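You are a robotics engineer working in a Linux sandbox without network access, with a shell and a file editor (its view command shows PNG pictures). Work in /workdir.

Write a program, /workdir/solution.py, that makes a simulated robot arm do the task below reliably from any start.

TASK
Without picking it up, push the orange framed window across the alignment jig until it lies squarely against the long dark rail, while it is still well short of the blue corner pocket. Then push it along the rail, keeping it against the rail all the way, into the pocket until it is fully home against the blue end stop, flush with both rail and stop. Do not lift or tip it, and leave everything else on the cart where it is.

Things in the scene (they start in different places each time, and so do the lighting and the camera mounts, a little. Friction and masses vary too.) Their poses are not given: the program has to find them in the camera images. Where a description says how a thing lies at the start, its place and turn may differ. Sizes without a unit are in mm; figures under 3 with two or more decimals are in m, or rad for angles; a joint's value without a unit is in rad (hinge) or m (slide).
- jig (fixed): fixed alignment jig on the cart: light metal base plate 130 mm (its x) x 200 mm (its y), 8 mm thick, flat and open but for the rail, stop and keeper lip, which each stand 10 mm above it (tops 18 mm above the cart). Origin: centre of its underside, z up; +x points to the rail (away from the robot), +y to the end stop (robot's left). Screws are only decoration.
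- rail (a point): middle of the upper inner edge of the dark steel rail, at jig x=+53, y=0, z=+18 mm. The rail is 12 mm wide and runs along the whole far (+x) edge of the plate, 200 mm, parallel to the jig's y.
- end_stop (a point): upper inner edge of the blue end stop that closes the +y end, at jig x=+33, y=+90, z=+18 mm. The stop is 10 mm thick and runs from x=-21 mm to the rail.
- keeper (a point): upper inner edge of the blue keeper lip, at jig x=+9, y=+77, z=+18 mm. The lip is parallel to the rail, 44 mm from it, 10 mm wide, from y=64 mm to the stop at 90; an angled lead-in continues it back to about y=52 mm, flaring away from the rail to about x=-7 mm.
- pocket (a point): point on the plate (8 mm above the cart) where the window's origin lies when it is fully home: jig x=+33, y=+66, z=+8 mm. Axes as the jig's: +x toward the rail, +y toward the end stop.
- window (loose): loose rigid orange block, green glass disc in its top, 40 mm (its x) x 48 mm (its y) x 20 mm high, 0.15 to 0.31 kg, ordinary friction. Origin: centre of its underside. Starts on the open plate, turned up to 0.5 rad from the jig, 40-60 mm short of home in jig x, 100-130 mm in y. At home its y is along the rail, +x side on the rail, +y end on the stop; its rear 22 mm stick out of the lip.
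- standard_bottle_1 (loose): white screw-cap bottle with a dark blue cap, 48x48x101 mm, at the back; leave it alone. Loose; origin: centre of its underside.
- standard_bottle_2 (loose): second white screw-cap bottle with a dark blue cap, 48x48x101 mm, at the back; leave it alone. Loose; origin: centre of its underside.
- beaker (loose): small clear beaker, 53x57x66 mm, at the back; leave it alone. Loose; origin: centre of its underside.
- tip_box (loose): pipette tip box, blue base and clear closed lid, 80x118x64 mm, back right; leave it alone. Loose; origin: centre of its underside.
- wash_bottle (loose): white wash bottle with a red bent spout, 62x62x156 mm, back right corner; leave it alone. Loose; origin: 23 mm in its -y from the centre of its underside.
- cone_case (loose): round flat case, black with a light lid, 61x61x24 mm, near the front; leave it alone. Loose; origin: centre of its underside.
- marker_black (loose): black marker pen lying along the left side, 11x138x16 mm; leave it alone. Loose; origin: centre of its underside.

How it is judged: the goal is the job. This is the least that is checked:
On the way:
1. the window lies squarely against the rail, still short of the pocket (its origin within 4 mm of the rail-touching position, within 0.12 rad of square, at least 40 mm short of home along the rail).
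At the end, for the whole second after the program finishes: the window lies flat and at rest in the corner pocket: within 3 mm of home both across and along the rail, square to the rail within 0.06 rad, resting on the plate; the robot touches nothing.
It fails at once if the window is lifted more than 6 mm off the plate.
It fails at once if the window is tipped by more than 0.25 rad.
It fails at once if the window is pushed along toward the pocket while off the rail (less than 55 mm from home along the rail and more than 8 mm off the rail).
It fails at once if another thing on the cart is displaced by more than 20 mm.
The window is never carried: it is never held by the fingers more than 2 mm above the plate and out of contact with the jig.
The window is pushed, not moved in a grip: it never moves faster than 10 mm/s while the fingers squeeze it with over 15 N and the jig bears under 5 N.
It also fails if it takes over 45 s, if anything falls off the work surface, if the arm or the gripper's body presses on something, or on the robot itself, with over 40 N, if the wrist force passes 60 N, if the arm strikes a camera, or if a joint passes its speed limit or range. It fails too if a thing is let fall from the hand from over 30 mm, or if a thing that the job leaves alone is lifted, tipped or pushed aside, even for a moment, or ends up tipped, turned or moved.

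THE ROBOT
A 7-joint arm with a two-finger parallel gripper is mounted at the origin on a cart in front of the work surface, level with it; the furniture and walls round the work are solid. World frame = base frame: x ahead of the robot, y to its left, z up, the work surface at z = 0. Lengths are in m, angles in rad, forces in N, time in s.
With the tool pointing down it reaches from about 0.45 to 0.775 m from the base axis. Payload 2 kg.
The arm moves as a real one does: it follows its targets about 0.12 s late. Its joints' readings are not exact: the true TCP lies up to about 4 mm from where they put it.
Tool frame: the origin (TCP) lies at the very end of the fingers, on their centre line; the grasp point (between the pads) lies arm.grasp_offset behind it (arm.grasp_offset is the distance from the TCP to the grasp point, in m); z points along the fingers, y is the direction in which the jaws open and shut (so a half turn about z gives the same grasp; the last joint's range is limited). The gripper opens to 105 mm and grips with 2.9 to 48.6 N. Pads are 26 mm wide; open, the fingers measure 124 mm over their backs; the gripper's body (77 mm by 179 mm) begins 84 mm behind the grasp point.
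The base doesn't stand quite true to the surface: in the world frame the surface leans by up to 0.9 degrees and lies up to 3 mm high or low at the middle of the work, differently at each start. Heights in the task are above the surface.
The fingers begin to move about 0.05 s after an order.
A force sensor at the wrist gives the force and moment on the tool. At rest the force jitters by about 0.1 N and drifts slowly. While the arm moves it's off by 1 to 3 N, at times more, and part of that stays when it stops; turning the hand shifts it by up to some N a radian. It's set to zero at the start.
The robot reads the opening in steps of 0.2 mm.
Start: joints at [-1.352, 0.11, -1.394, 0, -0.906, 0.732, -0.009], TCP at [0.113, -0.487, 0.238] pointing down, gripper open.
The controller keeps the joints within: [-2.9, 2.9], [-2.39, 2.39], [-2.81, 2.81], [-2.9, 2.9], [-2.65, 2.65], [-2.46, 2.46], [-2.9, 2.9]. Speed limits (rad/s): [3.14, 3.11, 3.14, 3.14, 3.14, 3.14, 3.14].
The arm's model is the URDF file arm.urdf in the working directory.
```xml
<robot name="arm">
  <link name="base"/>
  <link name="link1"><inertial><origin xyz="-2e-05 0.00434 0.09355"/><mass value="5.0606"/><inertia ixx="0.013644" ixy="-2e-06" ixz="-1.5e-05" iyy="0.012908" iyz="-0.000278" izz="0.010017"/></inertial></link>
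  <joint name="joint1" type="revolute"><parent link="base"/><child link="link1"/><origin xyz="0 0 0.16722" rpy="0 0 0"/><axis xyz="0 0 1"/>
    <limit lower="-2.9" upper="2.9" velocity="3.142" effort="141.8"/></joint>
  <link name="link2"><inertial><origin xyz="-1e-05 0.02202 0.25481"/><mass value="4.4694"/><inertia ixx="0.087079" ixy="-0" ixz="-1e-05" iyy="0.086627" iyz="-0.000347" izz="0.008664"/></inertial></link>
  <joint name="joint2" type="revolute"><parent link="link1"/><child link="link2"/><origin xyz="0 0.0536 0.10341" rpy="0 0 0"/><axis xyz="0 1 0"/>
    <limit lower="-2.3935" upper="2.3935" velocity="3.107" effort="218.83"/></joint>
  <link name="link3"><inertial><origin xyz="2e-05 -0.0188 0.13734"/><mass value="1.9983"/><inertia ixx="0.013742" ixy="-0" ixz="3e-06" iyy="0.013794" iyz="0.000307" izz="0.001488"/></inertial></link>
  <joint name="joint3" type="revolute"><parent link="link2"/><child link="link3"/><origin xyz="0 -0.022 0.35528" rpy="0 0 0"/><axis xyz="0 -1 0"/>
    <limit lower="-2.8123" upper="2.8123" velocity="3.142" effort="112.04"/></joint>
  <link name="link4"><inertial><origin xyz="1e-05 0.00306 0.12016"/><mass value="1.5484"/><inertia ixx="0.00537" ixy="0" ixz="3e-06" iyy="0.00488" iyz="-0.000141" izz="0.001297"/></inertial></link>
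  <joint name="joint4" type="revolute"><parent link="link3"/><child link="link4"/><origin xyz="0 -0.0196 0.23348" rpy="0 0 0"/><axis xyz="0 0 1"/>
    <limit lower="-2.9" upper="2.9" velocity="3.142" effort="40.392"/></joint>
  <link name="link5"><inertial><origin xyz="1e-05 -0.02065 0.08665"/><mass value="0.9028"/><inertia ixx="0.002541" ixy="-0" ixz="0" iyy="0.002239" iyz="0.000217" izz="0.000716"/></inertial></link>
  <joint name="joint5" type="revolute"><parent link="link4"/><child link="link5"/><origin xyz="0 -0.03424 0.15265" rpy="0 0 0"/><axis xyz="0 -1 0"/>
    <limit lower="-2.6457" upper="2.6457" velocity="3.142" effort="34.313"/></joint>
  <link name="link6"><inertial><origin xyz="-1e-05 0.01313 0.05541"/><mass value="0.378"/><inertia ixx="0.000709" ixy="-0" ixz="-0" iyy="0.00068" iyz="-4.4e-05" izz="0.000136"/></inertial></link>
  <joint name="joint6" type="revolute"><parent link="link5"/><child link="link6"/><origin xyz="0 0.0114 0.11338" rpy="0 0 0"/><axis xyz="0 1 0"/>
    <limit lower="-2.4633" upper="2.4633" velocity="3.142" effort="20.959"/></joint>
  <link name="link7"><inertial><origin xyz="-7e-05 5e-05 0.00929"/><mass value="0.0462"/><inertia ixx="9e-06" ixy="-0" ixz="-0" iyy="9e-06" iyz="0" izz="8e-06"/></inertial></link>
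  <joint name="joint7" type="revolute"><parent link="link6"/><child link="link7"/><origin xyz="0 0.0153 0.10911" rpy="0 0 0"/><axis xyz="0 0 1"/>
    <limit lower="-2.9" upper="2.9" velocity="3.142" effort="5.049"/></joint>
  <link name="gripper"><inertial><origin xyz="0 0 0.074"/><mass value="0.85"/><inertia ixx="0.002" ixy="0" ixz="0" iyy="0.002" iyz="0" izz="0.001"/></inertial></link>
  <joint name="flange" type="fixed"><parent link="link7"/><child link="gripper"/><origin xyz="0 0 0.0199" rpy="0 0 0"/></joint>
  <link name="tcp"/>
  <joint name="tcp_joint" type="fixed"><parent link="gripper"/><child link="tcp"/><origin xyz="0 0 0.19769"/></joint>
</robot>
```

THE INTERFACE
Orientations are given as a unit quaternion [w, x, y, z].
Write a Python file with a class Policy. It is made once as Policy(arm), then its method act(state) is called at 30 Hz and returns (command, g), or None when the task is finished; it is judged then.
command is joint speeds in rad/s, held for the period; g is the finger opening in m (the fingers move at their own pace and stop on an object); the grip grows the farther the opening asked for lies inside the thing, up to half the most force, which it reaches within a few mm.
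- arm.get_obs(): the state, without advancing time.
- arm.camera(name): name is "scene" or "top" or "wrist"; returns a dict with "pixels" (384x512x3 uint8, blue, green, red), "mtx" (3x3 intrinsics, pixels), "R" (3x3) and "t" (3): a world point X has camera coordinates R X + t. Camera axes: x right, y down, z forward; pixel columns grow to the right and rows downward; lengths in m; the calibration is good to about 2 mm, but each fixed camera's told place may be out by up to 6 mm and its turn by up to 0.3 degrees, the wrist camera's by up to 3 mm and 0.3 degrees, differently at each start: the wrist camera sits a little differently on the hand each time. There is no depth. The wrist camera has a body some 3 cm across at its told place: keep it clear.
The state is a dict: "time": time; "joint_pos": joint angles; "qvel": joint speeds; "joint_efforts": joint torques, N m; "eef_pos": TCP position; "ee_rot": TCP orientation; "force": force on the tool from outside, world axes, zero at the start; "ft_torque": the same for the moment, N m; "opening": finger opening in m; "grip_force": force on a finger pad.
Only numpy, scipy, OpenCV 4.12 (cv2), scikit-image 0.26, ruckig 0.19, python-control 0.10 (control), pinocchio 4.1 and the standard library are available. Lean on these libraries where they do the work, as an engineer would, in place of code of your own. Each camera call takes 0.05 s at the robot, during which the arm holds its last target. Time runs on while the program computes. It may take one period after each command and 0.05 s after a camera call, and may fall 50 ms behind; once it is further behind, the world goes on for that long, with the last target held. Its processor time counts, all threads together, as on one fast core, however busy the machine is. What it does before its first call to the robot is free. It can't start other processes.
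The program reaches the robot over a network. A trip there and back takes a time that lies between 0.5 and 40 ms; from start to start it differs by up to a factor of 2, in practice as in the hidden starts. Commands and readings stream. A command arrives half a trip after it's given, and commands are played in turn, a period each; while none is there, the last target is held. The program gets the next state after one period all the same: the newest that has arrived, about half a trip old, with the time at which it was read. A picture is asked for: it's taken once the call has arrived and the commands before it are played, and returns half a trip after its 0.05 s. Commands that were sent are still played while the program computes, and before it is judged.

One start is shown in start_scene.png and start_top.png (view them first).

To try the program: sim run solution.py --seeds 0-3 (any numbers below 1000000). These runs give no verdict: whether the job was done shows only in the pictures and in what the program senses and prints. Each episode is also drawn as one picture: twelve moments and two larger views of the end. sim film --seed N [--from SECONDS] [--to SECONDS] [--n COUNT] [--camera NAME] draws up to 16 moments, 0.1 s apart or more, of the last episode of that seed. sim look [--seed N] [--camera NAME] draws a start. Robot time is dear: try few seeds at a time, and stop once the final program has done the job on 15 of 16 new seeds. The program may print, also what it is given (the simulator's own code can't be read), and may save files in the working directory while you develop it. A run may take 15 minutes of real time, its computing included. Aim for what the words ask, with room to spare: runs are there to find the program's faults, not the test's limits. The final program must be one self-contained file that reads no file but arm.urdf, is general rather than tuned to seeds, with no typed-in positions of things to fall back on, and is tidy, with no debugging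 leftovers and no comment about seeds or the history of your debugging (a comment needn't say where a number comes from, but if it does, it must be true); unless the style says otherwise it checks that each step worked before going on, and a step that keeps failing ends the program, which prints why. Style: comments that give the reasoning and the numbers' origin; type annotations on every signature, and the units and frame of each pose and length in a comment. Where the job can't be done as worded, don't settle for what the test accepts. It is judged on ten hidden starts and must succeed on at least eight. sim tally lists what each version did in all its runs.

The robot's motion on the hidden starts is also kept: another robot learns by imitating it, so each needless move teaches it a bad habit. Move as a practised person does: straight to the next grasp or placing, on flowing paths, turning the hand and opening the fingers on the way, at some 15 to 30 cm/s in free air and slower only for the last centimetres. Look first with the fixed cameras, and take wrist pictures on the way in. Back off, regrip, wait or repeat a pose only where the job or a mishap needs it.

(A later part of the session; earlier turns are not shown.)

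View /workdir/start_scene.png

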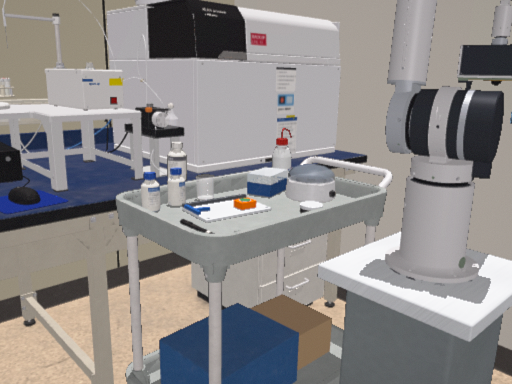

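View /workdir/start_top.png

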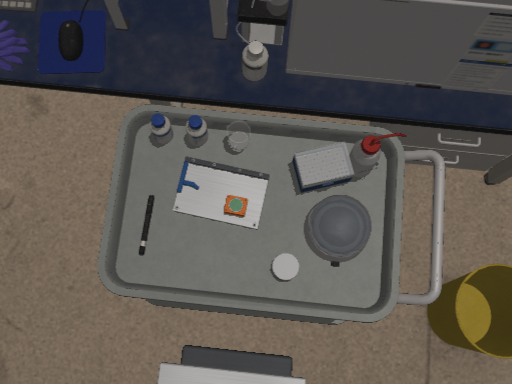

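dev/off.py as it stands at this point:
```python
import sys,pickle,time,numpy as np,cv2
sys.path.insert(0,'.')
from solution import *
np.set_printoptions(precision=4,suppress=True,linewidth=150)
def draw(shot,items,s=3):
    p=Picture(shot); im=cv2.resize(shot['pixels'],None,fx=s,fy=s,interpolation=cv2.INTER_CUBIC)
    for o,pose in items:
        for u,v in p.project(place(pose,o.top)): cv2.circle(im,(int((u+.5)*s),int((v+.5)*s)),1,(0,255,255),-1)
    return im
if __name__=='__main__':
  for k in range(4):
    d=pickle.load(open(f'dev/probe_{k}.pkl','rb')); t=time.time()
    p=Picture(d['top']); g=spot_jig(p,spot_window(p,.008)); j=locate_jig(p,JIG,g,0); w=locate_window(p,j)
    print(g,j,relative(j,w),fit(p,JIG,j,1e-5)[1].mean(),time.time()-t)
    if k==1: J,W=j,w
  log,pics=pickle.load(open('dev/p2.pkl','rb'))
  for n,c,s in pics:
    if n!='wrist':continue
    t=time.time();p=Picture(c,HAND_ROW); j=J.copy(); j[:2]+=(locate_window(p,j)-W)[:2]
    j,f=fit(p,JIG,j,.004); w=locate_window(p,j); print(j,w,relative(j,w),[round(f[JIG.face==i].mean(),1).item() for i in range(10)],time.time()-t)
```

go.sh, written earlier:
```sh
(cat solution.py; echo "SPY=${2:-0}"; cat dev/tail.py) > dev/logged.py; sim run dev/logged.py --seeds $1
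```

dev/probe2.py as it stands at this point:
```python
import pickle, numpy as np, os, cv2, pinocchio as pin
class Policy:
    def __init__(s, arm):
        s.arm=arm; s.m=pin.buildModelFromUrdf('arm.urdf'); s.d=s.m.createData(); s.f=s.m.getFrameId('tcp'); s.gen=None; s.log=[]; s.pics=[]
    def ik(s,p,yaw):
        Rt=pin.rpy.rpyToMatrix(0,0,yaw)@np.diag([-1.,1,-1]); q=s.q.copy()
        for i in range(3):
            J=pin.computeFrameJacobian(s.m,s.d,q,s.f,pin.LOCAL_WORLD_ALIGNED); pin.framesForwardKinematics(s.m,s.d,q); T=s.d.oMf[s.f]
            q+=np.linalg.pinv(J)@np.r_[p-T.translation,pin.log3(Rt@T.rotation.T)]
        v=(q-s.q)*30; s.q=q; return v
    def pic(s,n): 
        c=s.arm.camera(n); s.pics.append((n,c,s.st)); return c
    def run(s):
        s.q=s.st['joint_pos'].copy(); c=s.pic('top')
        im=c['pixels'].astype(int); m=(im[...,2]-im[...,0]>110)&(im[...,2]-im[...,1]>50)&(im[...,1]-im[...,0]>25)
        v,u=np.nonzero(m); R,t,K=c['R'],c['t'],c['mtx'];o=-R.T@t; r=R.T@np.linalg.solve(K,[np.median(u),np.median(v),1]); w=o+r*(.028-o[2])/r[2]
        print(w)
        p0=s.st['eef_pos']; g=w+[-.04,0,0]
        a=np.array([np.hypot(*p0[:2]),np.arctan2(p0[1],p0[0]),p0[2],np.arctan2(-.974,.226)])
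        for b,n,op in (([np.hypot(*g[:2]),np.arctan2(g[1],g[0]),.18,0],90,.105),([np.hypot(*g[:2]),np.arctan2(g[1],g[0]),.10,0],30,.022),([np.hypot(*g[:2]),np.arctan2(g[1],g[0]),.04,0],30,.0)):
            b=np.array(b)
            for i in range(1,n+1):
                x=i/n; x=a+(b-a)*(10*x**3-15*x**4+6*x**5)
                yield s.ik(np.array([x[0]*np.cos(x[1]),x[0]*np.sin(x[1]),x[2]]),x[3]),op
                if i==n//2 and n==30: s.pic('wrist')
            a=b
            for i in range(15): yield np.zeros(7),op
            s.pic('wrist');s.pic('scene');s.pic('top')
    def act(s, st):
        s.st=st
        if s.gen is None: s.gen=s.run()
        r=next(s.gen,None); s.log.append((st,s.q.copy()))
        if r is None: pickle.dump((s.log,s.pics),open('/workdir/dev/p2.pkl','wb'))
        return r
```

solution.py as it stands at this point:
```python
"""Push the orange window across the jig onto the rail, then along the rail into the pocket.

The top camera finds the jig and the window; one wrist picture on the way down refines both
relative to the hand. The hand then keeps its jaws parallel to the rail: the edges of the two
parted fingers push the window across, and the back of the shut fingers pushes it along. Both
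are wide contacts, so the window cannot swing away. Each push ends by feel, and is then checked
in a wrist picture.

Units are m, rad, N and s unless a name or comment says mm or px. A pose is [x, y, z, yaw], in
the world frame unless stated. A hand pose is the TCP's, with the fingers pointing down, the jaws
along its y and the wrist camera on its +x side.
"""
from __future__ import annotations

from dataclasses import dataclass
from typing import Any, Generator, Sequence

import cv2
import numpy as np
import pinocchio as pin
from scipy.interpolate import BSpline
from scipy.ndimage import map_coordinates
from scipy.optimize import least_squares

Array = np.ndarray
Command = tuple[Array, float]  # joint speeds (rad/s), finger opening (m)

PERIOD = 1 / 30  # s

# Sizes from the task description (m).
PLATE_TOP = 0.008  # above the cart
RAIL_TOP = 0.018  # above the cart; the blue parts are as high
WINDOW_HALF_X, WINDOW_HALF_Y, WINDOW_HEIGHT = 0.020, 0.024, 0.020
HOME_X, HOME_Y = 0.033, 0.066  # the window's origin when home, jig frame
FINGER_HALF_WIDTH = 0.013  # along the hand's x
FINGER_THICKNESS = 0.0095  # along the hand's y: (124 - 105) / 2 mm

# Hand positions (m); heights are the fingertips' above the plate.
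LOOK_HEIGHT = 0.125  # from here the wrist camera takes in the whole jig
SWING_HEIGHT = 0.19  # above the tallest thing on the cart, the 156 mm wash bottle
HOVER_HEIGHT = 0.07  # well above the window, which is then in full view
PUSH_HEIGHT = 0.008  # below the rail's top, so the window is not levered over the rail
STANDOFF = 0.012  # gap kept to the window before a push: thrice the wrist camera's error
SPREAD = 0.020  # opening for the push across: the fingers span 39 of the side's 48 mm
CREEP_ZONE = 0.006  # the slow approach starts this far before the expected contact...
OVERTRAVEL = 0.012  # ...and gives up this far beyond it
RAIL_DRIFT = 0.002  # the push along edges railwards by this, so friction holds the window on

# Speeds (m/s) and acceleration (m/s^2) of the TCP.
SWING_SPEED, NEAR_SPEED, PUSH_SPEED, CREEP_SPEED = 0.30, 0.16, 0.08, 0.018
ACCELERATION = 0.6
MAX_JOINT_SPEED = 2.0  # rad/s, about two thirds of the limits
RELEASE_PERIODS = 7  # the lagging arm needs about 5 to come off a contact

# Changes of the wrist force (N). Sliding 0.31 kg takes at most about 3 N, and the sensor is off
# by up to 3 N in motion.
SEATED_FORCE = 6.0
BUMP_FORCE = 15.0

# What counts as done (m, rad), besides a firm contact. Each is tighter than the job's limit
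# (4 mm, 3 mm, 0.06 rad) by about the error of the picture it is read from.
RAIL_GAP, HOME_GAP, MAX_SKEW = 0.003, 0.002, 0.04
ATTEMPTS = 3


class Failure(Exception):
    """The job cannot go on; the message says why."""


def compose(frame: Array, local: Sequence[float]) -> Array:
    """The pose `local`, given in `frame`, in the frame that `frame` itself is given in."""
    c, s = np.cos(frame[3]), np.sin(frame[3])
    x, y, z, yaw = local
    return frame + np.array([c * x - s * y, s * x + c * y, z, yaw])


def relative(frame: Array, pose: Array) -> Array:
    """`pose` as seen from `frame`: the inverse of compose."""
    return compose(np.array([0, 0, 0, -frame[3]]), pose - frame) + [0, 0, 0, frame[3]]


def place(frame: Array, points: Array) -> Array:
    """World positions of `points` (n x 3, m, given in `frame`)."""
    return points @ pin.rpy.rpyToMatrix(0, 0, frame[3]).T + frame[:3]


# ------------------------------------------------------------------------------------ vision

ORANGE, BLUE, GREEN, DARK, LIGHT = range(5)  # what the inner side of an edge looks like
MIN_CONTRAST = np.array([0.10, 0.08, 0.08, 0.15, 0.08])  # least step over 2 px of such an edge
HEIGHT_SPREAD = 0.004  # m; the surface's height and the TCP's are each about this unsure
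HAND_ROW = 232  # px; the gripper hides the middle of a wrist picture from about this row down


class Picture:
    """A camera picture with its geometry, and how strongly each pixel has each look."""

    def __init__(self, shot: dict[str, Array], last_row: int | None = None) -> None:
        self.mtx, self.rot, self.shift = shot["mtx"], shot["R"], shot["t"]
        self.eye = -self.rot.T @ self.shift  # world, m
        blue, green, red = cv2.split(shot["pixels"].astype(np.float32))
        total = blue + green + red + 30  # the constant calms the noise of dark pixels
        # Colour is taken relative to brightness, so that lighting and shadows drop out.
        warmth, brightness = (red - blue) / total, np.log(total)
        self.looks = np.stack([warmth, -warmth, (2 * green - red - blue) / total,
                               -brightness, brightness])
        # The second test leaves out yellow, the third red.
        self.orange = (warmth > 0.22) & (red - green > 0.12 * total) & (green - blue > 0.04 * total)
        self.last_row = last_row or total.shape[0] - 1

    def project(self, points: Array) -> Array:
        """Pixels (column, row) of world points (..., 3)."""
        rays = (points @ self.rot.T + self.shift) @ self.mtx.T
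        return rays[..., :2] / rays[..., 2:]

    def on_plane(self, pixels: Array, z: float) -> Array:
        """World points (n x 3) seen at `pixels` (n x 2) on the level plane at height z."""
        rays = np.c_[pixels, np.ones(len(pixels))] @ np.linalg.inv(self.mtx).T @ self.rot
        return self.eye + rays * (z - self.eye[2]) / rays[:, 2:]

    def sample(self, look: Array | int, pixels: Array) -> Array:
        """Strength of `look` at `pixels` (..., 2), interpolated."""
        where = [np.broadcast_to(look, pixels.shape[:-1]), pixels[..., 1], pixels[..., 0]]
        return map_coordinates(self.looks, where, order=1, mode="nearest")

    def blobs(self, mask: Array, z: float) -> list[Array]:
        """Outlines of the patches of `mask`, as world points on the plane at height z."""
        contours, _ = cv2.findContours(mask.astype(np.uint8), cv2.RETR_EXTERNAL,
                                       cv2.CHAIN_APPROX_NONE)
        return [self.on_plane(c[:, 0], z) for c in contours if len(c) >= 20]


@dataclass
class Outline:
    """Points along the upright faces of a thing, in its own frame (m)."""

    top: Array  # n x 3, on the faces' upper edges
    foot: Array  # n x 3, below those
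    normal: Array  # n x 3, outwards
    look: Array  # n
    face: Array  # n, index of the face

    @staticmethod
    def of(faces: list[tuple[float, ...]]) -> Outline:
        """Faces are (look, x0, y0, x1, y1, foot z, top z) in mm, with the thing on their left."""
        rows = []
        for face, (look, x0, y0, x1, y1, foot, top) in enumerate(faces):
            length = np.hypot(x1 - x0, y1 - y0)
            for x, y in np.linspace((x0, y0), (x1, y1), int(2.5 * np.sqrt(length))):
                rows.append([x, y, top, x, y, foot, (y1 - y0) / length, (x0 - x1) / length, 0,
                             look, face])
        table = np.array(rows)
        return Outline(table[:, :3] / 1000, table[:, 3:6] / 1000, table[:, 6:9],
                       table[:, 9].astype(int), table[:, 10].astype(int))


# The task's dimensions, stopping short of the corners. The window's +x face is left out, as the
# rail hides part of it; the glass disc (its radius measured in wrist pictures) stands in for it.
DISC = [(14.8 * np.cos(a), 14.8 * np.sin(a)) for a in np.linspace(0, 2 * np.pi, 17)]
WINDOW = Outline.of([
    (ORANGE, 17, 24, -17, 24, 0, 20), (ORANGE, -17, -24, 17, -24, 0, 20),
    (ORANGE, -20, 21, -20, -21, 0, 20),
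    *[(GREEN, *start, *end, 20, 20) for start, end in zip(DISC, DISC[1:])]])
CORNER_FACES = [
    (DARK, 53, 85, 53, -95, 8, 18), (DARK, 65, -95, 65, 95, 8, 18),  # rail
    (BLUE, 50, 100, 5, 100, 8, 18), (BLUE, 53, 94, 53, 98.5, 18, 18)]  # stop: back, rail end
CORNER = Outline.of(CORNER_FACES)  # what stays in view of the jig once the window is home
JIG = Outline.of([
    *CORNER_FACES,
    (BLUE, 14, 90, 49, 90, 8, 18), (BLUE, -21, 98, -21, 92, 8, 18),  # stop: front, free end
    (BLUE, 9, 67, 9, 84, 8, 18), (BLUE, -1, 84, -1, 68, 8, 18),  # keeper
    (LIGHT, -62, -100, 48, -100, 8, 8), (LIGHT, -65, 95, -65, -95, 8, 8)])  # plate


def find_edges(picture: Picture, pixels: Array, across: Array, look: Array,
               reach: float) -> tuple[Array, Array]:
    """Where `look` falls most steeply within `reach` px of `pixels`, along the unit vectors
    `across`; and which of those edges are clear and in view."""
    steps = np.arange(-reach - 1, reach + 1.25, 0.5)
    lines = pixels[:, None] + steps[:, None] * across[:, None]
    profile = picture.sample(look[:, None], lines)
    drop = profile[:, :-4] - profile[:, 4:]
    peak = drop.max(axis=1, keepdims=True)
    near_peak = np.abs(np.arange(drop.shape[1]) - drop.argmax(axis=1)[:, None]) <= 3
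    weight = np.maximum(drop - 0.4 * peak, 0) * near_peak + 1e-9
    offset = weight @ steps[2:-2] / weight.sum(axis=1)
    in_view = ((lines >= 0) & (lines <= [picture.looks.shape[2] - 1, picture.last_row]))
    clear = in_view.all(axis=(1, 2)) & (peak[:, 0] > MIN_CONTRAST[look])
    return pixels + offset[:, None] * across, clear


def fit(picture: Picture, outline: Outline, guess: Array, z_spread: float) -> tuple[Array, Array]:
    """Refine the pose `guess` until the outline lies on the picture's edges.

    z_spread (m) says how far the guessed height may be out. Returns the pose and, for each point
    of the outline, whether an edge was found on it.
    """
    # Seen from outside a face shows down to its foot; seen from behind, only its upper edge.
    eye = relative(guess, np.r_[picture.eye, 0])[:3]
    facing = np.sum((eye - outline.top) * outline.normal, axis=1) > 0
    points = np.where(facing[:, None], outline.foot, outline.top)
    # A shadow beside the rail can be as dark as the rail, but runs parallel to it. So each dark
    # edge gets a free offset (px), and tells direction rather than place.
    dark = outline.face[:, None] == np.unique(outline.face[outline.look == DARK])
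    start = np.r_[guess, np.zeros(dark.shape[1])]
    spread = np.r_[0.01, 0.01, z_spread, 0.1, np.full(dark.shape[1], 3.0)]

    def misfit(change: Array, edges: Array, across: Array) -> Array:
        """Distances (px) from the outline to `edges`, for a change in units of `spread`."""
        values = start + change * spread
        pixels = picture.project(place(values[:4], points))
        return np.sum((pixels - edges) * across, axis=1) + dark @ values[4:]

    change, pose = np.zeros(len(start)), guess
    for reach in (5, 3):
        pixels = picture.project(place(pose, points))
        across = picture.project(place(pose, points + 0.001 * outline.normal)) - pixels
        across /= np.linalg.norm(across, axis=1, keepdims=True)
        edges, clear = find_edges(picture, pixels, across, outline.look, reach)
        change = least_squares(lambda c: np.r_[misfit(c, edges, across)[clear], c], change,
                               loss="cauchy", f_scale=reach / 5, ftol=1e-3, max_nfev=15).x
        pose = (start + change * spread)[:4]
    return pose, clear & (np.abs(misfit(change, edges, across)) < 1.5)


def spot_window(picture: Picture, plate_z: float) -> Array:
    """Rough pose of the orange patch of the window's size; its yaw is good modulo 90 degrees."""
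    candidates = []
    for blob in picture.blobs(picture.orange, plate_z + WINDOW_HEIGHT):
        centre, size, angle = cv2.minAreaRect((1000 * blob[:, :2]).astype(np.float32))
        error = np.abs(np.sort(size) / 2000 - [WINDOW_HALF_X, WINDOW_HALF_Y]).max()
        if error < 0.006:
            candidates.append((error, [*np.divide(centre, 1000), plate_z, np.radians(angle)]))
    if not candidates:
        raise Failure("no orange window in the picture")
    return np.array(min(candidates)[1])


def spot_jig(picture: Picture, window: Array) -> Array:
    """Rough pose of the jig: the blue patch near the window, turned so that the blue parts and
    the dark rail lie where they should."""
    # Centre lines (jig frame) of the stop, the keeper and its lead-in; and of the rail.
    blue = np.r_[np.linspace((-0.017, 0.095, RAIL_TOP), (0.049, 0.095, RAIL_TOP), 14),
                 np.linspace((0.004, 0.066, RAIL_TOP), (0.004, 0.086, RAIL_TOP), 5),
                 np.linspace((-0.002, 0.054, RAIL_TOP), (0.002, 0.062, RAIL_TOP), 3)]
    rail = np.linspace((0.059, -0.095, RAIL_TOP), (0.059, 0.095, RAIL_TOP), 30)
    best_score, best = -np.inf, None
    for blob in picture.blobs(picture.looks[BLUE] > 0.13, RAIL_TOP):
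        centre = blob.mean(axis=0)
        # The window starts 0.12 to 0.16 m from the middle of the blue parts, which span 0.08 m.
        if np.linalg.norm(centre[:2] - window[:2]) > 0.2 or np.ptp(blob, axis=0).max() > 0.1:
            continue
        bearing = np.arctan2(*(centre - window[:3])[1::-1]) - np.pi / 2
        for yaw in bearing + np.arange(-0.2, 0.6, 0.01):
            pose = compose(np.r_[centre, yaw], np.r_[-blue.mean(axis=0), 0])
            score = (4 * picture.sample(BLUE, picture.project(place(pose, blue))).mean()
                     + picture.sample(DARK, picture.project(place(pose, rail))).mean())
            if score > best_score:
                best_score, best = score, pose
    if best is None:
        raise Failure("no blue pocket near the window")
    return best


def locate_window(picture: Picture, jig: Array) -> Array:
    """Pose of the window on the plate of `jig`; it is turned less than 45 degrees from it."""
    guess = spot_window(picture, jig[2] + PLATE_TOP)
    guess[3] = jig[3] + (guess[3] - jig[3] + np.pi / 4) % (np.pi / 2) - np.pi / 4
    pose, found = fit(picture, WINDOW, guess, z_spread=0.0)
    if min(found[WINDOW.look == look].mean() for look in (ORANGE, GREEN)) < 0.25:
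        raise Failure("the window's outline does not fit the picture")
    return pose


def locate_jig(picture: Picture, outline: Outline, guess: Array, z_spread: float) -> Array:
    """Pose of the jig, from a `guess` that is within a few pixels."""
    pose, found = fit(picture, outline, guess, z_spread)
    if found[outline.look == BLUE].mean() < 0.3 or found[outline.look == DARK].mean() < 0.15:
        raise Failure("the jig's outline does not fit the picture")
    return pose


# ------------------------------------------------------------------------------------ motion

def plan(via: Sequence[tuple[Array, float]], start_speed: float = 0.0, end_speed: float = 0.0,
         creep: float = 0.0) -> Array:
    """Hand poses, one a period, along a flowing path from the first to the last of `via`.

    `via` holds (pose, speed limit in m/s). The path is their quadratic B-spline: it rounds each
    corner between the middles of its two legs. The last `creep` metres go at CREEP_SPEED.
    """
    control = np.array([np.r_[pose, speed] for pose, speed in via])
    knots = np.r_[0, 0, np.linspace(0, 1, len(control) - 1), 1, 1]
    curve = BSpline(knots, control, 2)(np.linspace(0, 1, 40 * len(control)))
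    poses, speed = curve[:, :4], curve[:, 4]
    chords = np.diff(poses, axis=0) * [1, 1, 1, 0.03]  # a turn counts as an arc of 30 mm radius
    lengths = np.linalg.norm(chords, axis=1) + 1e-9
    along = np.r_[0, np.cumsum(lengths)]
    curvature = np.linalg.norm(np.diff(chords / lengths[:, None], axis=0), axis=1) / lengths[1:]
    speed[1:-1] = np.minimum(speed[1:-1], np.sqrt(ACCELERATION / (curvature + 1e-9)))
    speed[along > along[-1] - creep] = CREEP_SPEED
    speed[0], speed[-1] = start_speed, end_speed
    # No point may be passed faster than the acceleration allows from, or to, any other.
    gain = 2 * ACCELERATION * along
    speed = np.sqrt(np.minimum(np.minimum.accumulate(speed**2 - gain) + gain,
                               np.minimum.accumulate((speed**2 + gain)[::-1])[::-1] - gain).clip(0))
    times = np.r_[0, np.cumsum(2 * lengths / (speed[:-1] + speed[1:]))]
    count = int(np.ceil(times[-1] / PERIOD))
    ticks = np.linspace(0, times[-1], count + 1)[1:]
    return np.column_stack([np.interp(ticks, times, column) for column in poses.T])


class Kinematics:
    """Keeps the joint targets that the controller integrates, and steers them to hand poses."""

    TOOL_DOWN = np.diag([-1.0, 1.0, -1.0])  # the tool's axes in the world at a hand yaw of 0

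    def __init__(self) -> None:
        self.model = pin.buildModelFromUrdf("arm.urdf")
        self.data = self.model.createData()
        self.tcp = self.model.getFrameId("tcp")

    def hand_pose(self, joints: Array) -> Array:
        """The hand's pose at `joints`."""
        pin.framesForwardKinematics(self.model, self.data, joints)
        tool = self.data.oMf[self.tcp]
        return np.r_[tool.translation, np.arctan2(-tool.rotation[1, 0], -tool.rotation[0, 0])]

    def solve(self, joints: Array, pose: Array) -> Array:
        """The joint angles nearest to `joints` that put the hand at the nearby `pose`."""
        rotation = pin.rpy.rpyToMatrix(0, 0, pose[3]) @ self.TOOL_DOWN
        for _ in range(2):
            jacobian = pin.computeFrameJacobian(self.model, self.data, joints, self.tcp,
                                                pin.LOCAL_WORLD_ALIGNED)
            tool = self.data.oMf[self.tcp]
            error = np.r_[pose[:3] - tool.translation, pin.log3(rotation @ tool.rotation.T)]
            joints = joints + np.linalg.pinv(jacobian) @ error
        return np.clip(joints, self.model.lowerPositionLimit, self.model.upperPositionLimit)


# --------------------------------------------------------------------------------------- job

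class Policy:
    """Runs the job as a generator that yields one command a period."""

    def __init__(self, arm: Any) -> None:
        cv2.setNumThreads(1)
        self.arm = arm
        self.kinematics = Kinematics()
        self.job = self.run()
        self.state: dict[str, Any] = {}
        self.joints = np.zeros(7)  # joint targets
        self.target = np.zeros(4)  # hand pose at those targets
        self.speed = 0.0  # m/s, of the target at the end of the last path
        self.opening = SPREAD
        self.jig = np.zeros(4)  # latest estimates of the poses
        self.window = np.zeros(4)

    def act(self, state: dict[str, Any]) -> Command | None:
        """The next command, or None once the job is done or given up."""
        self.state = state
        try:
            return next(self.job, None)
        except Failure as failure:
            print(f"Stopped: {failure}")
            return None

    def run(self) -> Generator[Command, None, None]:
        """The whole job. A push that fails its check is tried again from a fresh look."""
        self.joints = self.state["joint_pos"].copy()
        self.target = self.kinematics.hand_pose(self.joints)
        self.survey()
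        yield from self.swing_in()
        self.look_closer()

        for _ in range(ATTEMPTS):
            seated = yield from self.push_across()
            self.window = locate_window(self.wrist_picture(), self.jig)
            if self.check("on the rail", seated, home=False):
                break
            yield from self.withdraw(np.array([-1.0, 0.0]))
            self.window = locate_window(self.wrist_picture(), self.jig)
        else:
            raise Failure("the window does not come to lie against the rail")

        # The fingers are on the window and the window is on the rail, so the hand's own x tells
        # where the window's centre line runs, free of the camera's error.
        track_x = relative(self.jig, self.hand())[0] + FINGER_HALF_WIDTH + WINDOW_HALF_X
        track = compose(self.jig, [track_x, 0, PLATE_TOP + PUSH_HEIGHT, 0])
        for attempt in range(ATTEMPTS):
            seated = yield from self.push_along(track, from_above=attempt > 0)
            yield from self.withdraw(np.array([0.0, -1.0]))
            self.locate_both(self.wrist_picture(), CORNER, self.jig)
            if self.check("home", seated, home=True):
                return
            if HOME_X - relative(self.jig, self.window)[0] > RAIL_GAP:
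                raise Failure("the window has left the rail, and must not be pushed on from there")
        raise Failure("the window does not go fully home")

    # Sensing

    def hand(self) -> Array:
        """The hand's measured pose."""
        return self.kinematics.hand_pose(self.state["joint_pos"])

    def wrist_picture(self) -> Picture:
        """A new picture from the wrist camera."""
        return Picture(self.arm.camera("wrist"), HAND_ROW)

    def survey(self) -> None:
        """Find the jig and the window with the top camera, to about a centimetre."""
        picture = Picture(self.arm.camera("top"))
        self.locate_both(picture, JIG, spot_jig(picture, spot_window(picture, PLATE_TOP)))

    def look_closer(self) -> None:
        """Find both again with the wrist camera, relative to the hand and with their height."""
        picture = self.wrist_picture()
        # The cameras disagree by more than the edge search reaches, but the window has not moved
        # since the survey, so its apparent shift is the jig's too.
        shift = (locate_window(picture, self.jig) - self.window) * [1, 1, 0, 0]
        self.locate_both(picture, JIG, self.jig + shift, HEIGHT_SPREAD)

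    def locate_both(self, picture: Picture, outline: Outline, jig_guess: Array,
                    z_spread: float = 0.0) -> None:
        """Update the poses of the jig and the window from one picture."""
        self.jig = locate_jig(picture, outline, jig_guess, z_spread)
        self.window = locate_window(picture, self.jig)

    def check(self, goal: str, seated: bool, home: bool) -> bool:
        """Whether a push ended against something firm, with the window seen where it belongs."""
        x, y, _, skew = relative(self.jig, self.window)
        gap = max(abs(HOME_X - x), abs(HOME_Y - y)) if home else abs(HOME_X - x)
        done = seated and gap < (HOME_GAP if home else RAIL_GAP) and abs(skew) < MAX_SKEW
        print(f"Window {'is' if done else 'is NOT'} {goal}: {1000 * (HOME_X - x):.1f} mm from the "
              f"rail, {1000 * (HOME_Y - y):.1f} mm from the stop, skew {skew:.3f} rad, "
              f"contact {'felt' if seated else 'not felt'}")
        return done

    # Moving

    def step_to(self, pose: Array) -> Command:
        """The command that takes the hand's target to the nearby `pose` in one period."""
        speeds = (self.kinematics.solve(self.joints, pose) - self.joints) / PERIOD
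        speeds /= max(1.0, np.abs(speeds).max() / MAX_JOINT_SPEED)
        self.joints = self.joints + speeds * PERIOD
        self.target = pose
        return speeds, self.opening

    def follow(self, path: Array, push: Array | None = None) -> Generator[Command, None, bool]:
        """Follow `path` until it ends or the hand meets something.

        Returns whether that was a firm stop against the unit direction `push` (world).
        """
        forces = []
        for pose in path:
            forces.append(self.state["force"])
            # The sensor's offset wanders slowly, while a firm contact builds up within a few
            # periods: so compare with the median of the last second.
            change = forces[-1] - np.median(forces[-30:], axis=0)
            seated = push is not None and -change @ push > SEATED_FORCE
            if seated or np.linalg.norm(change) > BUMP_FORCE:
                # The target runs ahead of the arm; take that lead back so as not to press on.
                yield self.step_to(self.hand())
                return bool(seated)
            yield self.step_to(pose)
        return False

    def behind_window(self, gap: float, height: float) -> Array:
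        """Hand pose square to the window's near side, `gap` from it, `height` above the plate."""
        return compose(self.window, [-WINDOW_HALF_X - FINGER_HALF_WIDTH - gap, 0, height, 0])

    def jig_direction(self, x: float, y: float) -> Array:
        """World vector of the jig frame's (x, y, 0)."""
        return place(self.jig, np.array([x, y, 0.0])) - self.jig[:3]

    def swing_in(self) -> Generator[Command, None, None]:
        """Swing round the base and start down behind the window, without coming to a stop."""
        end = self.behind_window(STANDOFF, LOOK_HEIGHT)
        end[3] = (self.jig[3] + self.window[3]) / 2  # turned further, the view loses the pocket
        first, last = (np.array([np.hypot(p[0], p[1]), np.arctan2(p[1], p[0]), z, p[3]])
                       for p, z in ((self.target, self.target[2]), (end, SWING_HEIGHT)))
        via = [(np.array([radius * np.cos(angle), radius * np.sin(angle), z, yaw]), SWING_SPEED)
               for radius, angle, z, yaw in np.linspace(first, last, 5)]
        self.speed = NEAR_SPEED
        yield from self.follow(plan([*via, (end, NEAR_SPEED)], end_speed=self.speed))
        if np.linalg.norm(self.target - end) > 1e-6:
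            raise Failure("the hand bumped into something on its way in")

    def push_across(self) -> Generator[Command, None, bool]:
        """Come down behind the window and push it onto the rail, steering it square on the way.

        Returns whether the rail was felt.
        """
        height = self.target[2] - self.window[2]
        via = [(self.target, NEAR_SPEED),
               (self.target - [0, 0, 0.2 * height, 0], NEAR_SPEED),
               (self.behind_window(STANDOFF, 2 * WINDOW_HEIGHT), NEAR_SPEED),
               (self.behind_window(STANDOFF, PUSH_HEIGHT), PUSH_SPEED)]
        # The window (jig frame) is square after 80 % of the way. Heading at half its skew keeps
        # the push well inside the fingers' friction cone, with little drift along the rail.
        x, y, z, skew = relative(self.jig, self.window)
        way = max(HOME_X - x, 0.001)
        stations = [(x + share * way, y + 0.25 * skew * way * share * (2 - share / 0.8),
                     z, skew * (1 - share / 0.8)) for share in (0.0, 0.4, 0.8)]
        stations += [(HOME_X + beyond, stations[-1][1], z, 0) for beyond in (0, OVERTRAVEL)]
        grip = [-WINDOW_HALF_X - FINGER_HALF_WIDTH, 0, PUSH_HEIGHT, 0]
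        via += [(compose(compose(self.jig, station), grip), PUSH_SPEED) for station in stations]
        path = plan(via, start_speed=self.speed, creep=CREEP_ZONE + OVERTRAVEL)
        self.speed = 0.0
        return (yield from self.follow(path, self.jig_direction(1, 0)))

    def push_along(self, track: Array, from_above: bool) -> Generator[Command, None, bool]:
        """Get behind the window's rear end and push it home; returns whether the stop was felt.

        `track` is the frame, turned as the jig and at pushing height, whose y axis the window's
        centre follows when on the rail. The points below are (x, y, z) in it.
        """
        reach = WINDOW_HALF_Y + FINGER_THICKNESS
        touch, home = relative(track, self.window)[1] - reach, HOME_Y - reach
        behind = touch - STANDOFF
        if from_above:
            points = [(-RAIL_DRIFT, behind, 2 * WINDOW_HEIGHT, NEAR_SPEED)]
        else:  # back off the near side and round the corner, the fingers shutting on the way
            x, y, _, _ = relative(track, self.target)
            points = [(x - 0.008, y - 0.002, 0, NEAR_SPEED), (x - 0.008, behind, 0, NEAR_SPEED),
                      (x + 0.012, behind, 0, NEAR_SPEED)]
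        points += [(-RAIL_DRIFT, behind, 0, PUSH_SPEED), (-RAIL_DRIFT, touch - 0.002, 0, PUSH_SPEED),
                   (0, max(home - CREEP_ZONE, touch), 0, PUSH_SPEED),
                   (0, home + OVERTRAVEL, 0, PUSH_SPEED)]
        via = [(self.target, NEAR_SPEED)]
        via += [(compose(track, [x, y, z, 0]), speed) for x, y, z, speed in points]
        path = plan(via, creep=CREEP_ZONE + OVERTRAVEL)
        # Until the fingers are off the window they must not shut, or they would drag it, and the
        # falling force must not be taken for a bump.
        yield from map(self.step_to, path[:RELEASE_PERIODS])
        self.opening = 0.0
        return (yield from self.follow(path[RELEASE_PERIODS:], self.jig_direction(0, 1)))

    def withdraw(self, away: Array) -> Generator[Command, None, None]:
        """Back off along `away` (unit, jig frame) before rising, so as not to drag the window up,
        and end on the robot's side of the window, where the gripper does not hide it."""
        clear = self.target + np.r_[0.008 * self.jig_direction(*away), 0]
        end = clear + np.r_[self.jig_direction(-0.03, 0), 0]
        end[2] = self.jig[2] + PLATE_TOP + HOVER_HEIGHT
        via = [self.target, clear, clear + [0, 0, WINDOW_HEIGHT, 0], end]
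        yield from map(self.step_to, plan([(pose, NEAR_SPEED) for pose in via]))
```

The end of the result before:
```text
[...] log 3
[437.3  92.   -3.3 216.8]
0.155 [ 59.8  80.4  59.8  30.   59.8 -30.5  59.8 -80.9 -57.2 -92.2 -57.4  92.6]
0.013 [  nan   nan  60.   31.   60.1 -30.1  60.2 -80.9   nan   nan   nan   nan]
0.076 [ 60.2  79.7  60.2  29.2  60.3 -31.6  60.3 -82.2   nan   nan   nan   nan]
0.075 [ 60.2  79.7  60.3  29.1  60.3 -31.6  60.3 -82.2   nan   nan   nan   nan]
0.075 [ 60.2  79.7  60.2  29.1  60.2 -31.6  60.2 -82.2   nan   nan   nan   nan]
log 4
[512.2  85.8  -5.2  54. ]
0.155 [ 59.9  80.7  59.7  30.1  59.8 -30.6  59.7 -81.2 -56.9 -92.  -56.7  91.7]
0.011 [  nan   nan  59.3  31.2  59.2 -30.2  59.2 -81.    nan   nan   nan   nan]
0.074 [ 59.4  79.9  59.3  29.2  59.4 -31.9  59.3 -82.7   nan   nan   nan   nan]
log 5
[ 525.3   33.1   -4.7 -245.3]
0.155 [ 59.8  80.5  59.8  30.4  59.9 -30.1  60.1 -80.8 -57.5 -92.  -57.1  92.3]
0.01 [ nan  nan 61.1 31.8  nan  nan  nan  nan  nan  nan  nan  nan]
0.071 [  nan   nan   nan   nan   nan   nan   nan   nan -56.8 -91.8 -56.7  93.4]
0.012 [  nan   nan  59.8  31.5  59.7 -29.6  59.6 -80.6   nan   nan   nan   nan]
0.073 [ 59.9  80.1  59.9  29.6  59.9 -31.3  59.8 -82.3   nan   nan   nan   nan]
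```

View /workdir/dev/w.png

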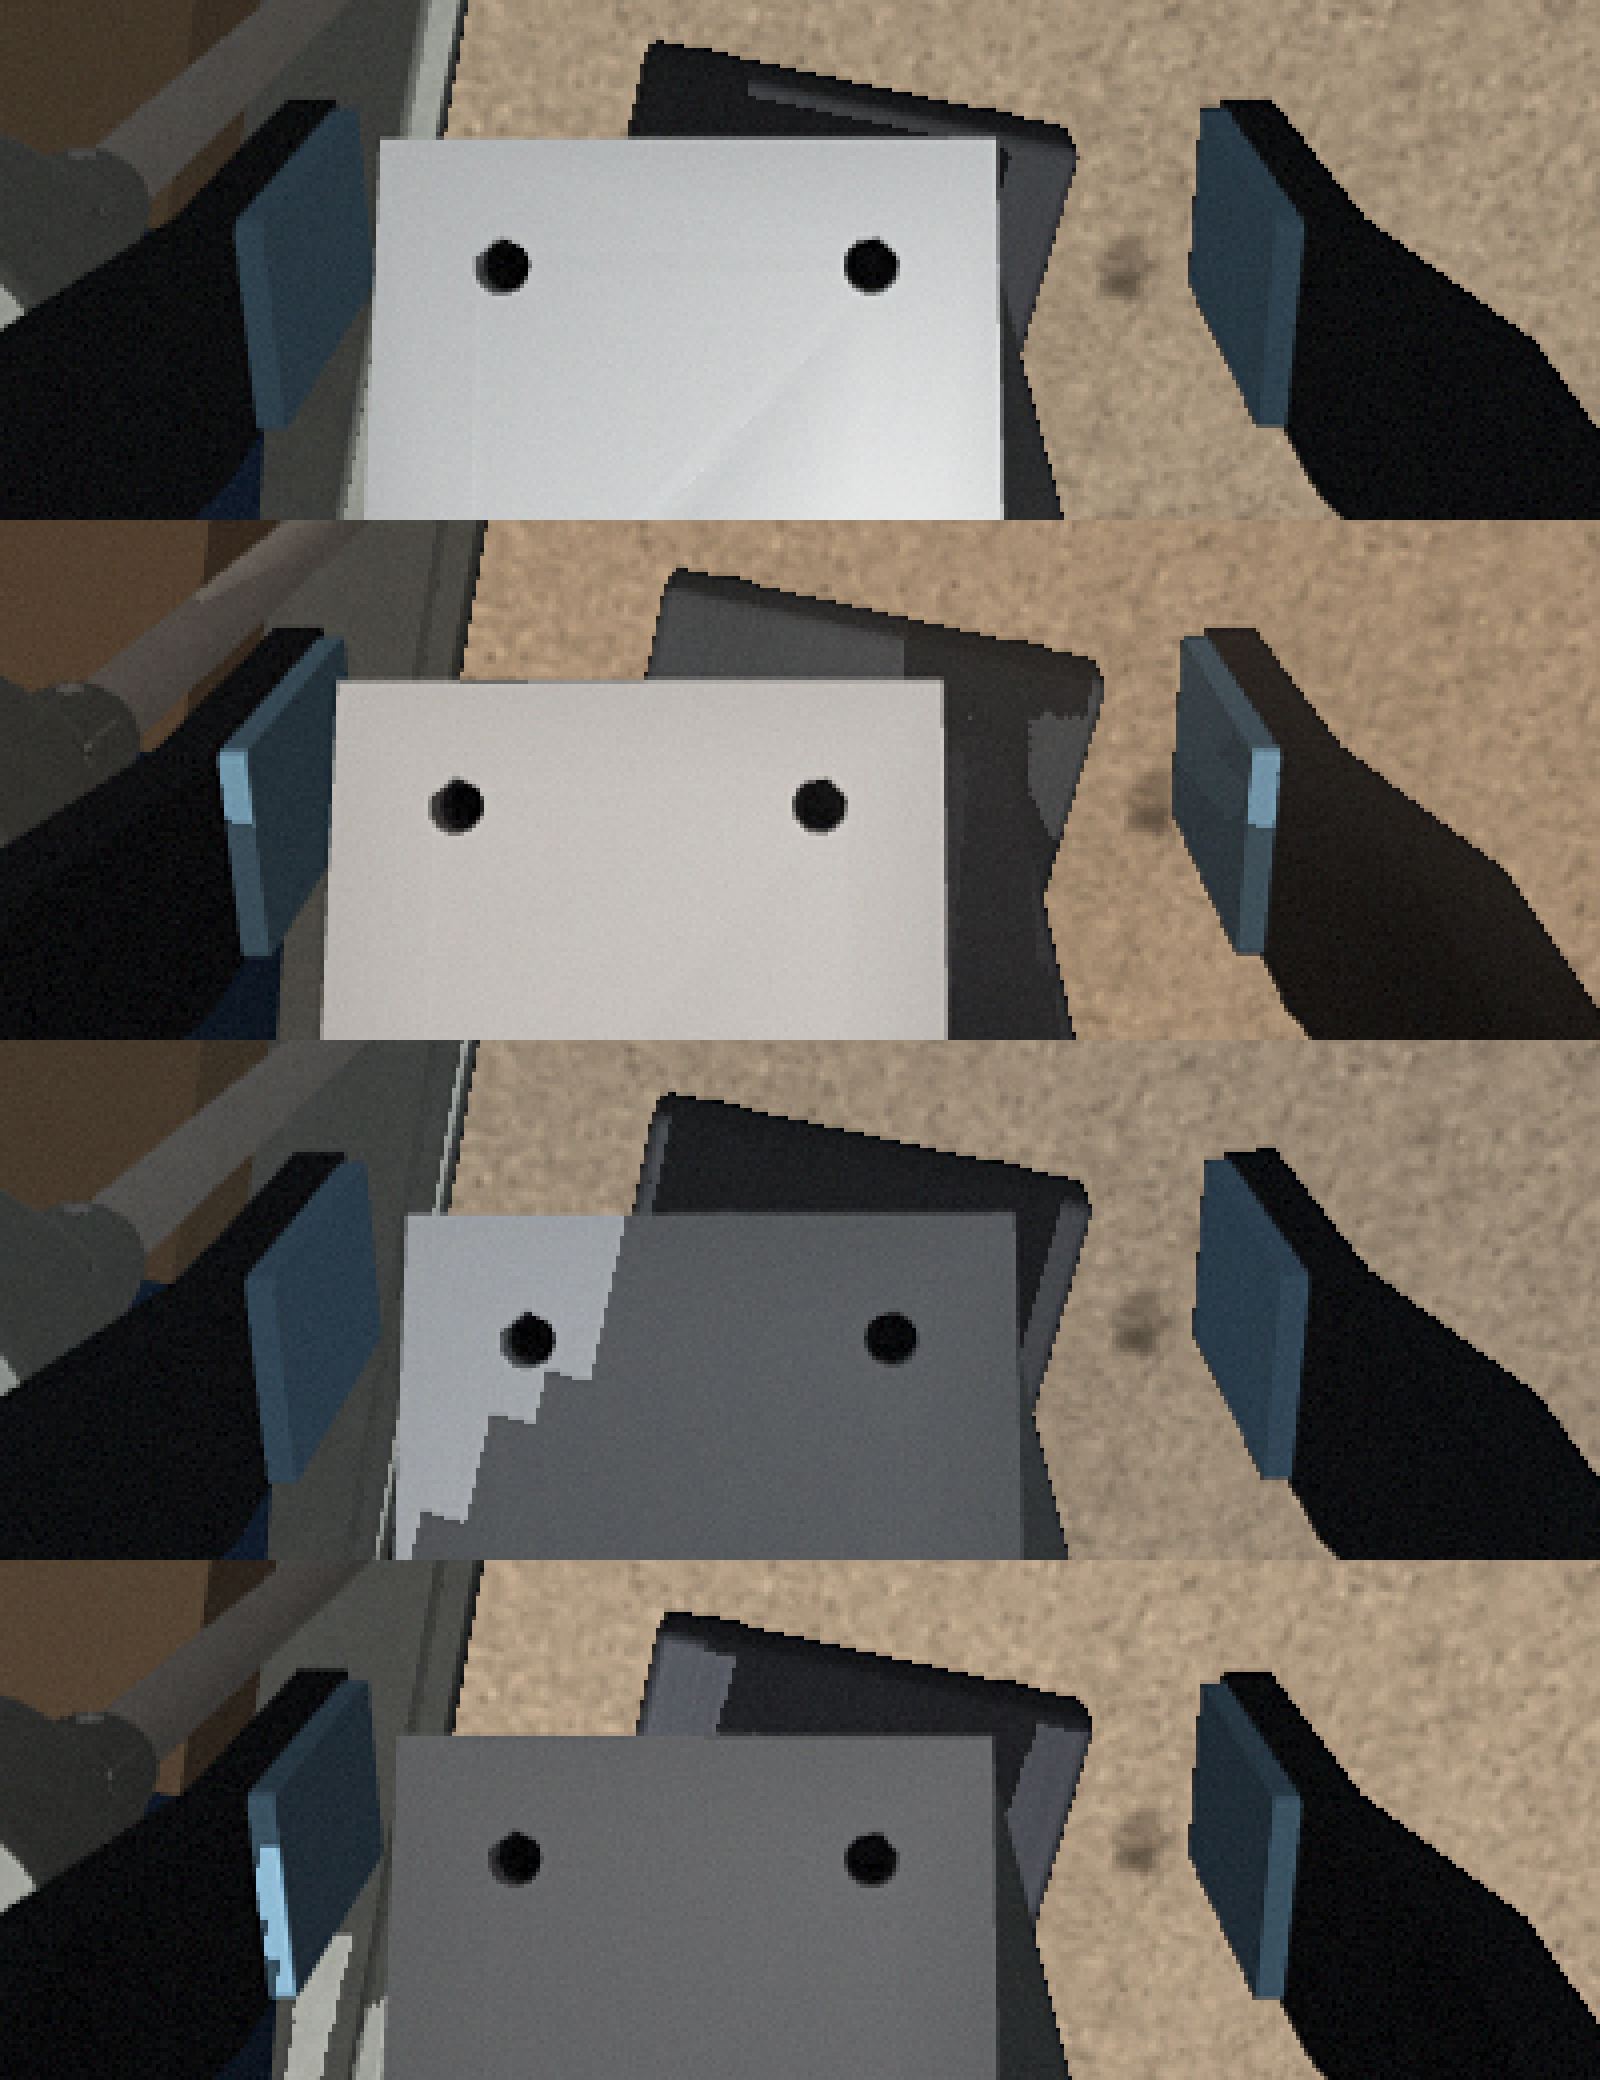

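```bash
cd /workdir; python - <<'E'
s=open('solution.py').read()
def R(a,b):
    global s
    assert s.count(a)==1,a
    s=s.replace(a,b)
R("""        # The second test leaves out yellow, the third red.
        self.orange = (warmth > 0.22) & (red - green > 0.12 * total) & (green - blue > 0.04 * total)
""","")
a=s.index("def spot_window"); b=s.index("def spot_jig")
s=s[:a]+'''def spot_window(picture: Picture, plate_z: float) -> Array:
    """Rough pose of the orange patch of the window's size that has a green disc in its middle.

    The yaw is good modulo 90 degrees. The place is the disc's, which holds even when the gripper
    hides a strip of the window.
    """
    top = plate_z + WINDOW_HEIGHT
    discs = [cv2.minEnclosingCircle(blob[:, :2].astype(np.float32) * 1000)  # mm
             for blob in picture.blobs(picture.looks[GREEN] > 0.09, top)]
    candidates = []
    for blob in picture.blobs(picture.looks[ORANGE] > 0.18, top):
        middle, size, angle = cv2.minAreaRect(blob[:, :2].astype(np.float32) * 1000)  # mm
        size_error = np.abs(np.sort(size) / 2 - [1000 * WINDOW_HALF_X, 1000 * WINDOW_HALF_Y]).max()
        for centre, radius in discs:
            error = max(size_error, abs(radius - DISC_RADIUS_MM), np.hypot(*np.subtract(centre, middle)))
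            if error < 8:
                candidates.append((error, [*np.divide(centre, 1000), plate_z, np.radians(angle)]))
    if not candidates:
        raise Failure("no orange window in the picture")
    return np.array(min(candidates)[1])


'''+s[b:]
R("""            error = max(size_error, abs(radius - DISC_RADIUS_MM), np.hypot(*np.subtract(centre, middle)))
""","""            off_centre = np.hypot(*np.subtract(centre, middle))
            error = max(size_error, off_centre, abs(radius - DISC_RADIUS_MM))
""")
R("""the glass disc (its radius measured in wrist pictures) stands in for it.
DISC = [(14.8 * np.cos(a), 14.8 * np.sin(a)) for a in np.linspace(0, 2 * np.pi, 17)]""","""the glass disc stands in for it.
DISC_RADIUS_MM = 14.8  # measured in wrist pictures
DISC = [DISC_RADIUS_MM * np.array([np.cos(a), np.sin(a)]) for a in np.linspace(0, 2 * np.pi, 17)]""")
R("HAND_ROW = 232  # px; the gripper hides the middle of a wrist picture from about this row down","HAND_ROW = 220  # px; the gripper hides the middle of a wrist picture from at worst this row down")
R("RAIL_DRIFT = 0.002  # the push along edges railwards by this, so friction holds the window on\n","""# During the push along, the fingers edge railwards from this far before the window's centre line
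# to this far past it, so that their friction holds the window on the rail. That outweighs the
# hand's own sideways wander of about 1.5 mm, and leaves 5 mm between finger and rail.
DRIFT_FROM, DRIFT_TO = -0.006, 0.002
""")
R("SWING_SPEED, NEAR_SPEED, PUSH_SPEED, CREEP_SPEED = 0.30, 0.16, 0.08, 0.018","SWING_SPEED, NEAR_SPEED, PUSH_SPEED = 0.30, 0.16, 0.09\nTOUCH_SPEED = 0.05  # on meeting the window, so as not to knock it ahead\nCREEP_SPEED = 0.018  # on meeting the rail or the stop")
R("PUSH_HEIGHT = 0.008","PUSH_HEIGHT = 0.011")
R("        self.opening = SPREAD\n","        self.opening = SPREAD\n        self.push_height = PUSH_HEIGHT\n")
R("""            yield from self.withdraw(np.array([-1.0, 0.0]))
""","""            # Stopped short, the fingertips have most likely met the plate; never stopped, they
            # have passed over the window.
            self.push_height += 0.003 if felt else -0.004
            yield from self.withdraw(np.array([-1.0, 0.0]))
""")
s=s.replace("seated = yield from","felt = yield from").replace('", seated, home','", felt, home').replace("seated: bool","felt: bool").replace("done = seated and","done = felt and").replace("'felt' if seated else","'felt' if felt else")
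R("PLATE_TOP + PUSH_HEIGHT, 0])","PLATE_TOP + self.push_height, 0])")
R("(self.behind_window(STANDOFF, PUSH_HEIGHT), PUSH_SPEED)]","(self.behind_window(STANDOFF, self.push_height), TOUCH_SPEED)]")
R("""        grip = [-WINDOW_HALF_X - FINGER_HALF_WIDTH, 0, PUSH_HEIGHT, 0]
        via += [(compose(compose(self.jig, station), grip), PUSH_SPEED) for station in stations]
""","""        hand = [-WINDOW_HALF_X - FINGER_HALF_WIDTH, 0, self.push_height, 0]  # window frame
        via += [(compose(compose(self.jig, station), hand), speed)
                for station, speed in zip(stations, [TOUCH_SPEED] + 4 * [PUSH_SPEED])]
""")
R("""        Returns whether that was a firm stop against the unit direction `push` (world).
""","""        Against the unit direction `push` (world) a lighter force stops it. Returns whether a
        force did stop it.
""")
R("return bool(seated)","return True")
R("""        yield from self.follow(plan([*via, (end, NEAR_SPEED)], end_speed=self.speed))
        if np.linalg.norm(self.target - end) > 1e-6:
""","""        if (yield from self.follow(plan([*via, (end, NEAR_SPEED)], end_speed=self.speed))):
""")
R("points = [(-RAIL_DRIFT, behind, 2","points = [(DRIFT_FROM, behind, 2")
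R("""        points += [(-RAIL_DRIFT, behind, 0, PUSH_SPEED), (-RAIL_DRIFT, touch - 0.002, 0, PUSH_SPEED),
                   (0, max(home - CREEP_ZONE, touch), 0, PUSH_SPEED),
                   (0, home + OVERTRAVEL, 0, PUSH_SPEED)]
""","""        # The drift is steepest at first, where the hand is still settling from the corner.
        points += [(DRIFT_FROM, behind, 0, PUSH_SPEED), (DRIFT_FROM, touch - 0.002, 0, TOUCH_SPEED),
                   ((DRIFT_FROM + DRIFT_TO) / 2, touch + 0.25 * (home - touch), 0, PUSH_SPEED),
                   (DRIFT_TO, home + OVERTRAVEL, 0, PUSH_SPEED)]
""")
open('solution.py','w').write(s)

t=open('dev/tail.py').read()
t+='''    def run(s):
        try: yield from super().run()
        except Failure as f: print('FAIL',f)
        if not TOUCH: return
        J=s.jig.copy(); out=[]
        for x,y in ((.025,0.0),(-.04,-.05)):
            yield from s.follow(plan([(s.target,.15),(compose(J,[x,y,.04,0]),.15),(compose(J,[x,y,.024,0]),.05)]))
            for i in range(5): yield s.step_to(s.target)
            f0=s.state['force'][2]
            while s.state['force'][2]-f0<3: yield s.step_to(s.target-[0,0,.0004,0])
            out.append(round((s.hand()[2]-.008)*1000,1))
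            yield from map(s.step_to,plan([(s.target,.1),(s.target+[0,0,.01,0],.1),(s.target+[0,0,.025,0],.1)]))
        print('z vision',round(J[2]*1000,1),'touch',out)
'''
open('dev/tail.py','w').write(t)
E
sed -i 's/echo "SPY=${2:-0}"/echo "SPY=${2:-0};TOUCH=${3:-0}"/' dev/go.sh; python dev/off.py | head -4; sh dev/go.sh 1 0 1;  sh dev/go.sh 4-8 0 1
```

```text
[0.5109 0.0816 0.     0.01  ] [0.5147 0.0816 0.     0.0503] [-0.0252 -0.0523  0.008  -0.1376] 1.0 0.1362752914428711
[0.4335 0.0978 0.     0.1624] [0.4383 0.0981 0.     0.2122] [-0.0149 -0.0561  0.008   0.2154] 1.0 0.06183004379272461
[ 0.5178  0.1054  0.     -0.3284] [ 0.5205  0.1033  0.     -0.2955] [-0.01   -0.0401  0.008   0.4321] 1.0 0.0651242733001709
[0.4492 0.0933 0.     0.0239] [0.4532 0.0929 0.     0.0654] [-0.0101 -0.0507  0.008   0.0371] 1.0 0.05686688423156738
seed 1: ran (15.21 s)
  peaks (forces smoothed over 0.04 s; joint_speed as a share of its limit): {'wrist_N': 20.67, 'joint_speed': 0.23}
  printed:
    Window is on the rail: -0.3 mm from the rail, 118.5 mm from the stop, skew -0.004 rad, contact felt
    Window is home: 0.5 mm from the rail, -0.3 mm from the stop, skew -0.000 rad, contact felt
    z vision -3.3 touch [np.float64(-1.1), np.float64(-0.2)]
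    log 6
seed 1 drawn, picture: /workdir/pics/film_12_1.png
1 run
seed 4: ran (14.91 s)
  peaks (forces smoothed over 0.04 s; joint_speed as a share of its limit): {'wrist_N': 16.59, 'joint_speed': 0.21}
  printed:
    Window is on the rail: 0.5 mm from the rail, 119.2 mm from the stop, skew 0.000 rad, contact felt
    Window is home: 0.5 mm from the rail, -0.5 mm from the stop, skew 0.005 rad, contact felt
    z vision -4.7 touch [np.float64(0.6), np.float64(1.7)]
    log 7
seed 5: ran (15.21 s)
  peaks (forces smoothed over 0.04 s; joint_speed as a share of its limit): {'wrist_N': 17.62, 'joint_speed': 0.22}
  printed:
    Window is on the rail: 0.7 mm from the rail, 117.4 mm from the stop, skew -0.002 rad, contact felt
    Window is home: 0.7 mm from the rail, -0.1 mm from the stop, skew -0.000 rad, contact felt
    z vision -5.2 touch [np.float64(-1.4), np.float64(-1.9)]
    log 10
seed 6: ran (15.74 s)
  peaks (forces smoothed over 0.04 s; joint_speed as a share of its limit): {'wrist_N': 18.78, 'joint_speed': 0.22}
  printed:
    Window is on the rail: -0.1 mm from the rail, 113.5 mm from the stop, skew 0.000 rad, contact felt
    Window is home: 0.6 mm from the rail, -0.4 mm from the stop, skew 0.000 rad, contact felt
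    z vision 0.6 touch [np.float64(1.1), np.float64(2.0)]
    log 8
seed 7: ran (15.37 s)
  peaks (forces smoothed over 0.04 s; joint_speed as a share of its limit): {'wrist_N': 18.43, 'joint_speed': 0.32}
  printed:
    Window is on the rail: 0.0 mm from the rail, 99.8 mm from the stop, skew 0.002 rad, contact felt
    Window is home: 0.8 mm from the rail, 0.0 mm from the stop, skew 0.001 rad, contact felt
    z vision -2.2 touch [np.float64(-0.0), np.float64(-0.7)]
    log 9
seed 8: ran (15.34 s)
  peaks (forces smoothed over 0.04 s; joint_speed as a share of its limit): {'wrist_N': 19.63, 'joint_speed': 0.22}
  printed:
    Window is on the rail: 0.4 mm from the rail, 117.4 mm from the stop, skew -0.004 rad, contact felt
    Window is home: 0.8 mm from the rail, -0.4 mm from the stop, skew 0.001 rad, contact felt
    z vision -5.0 touch [np.float64(-2.0), np.float64(-1.4)]
    log 11
seed 4 drawn, picture: /workdir/pics/film_17_4.png
seed 5 drawn, picture: /workdir/pics/film_17_5.png
seed 6 drawn, picture: /workdir/pics/film_17_6.png
seed 7 drawn, picture: /workdir/pics/film_17_7.png
seed 8 drawn, picture: /workdir/pics/film_17_8.png
5 run
```

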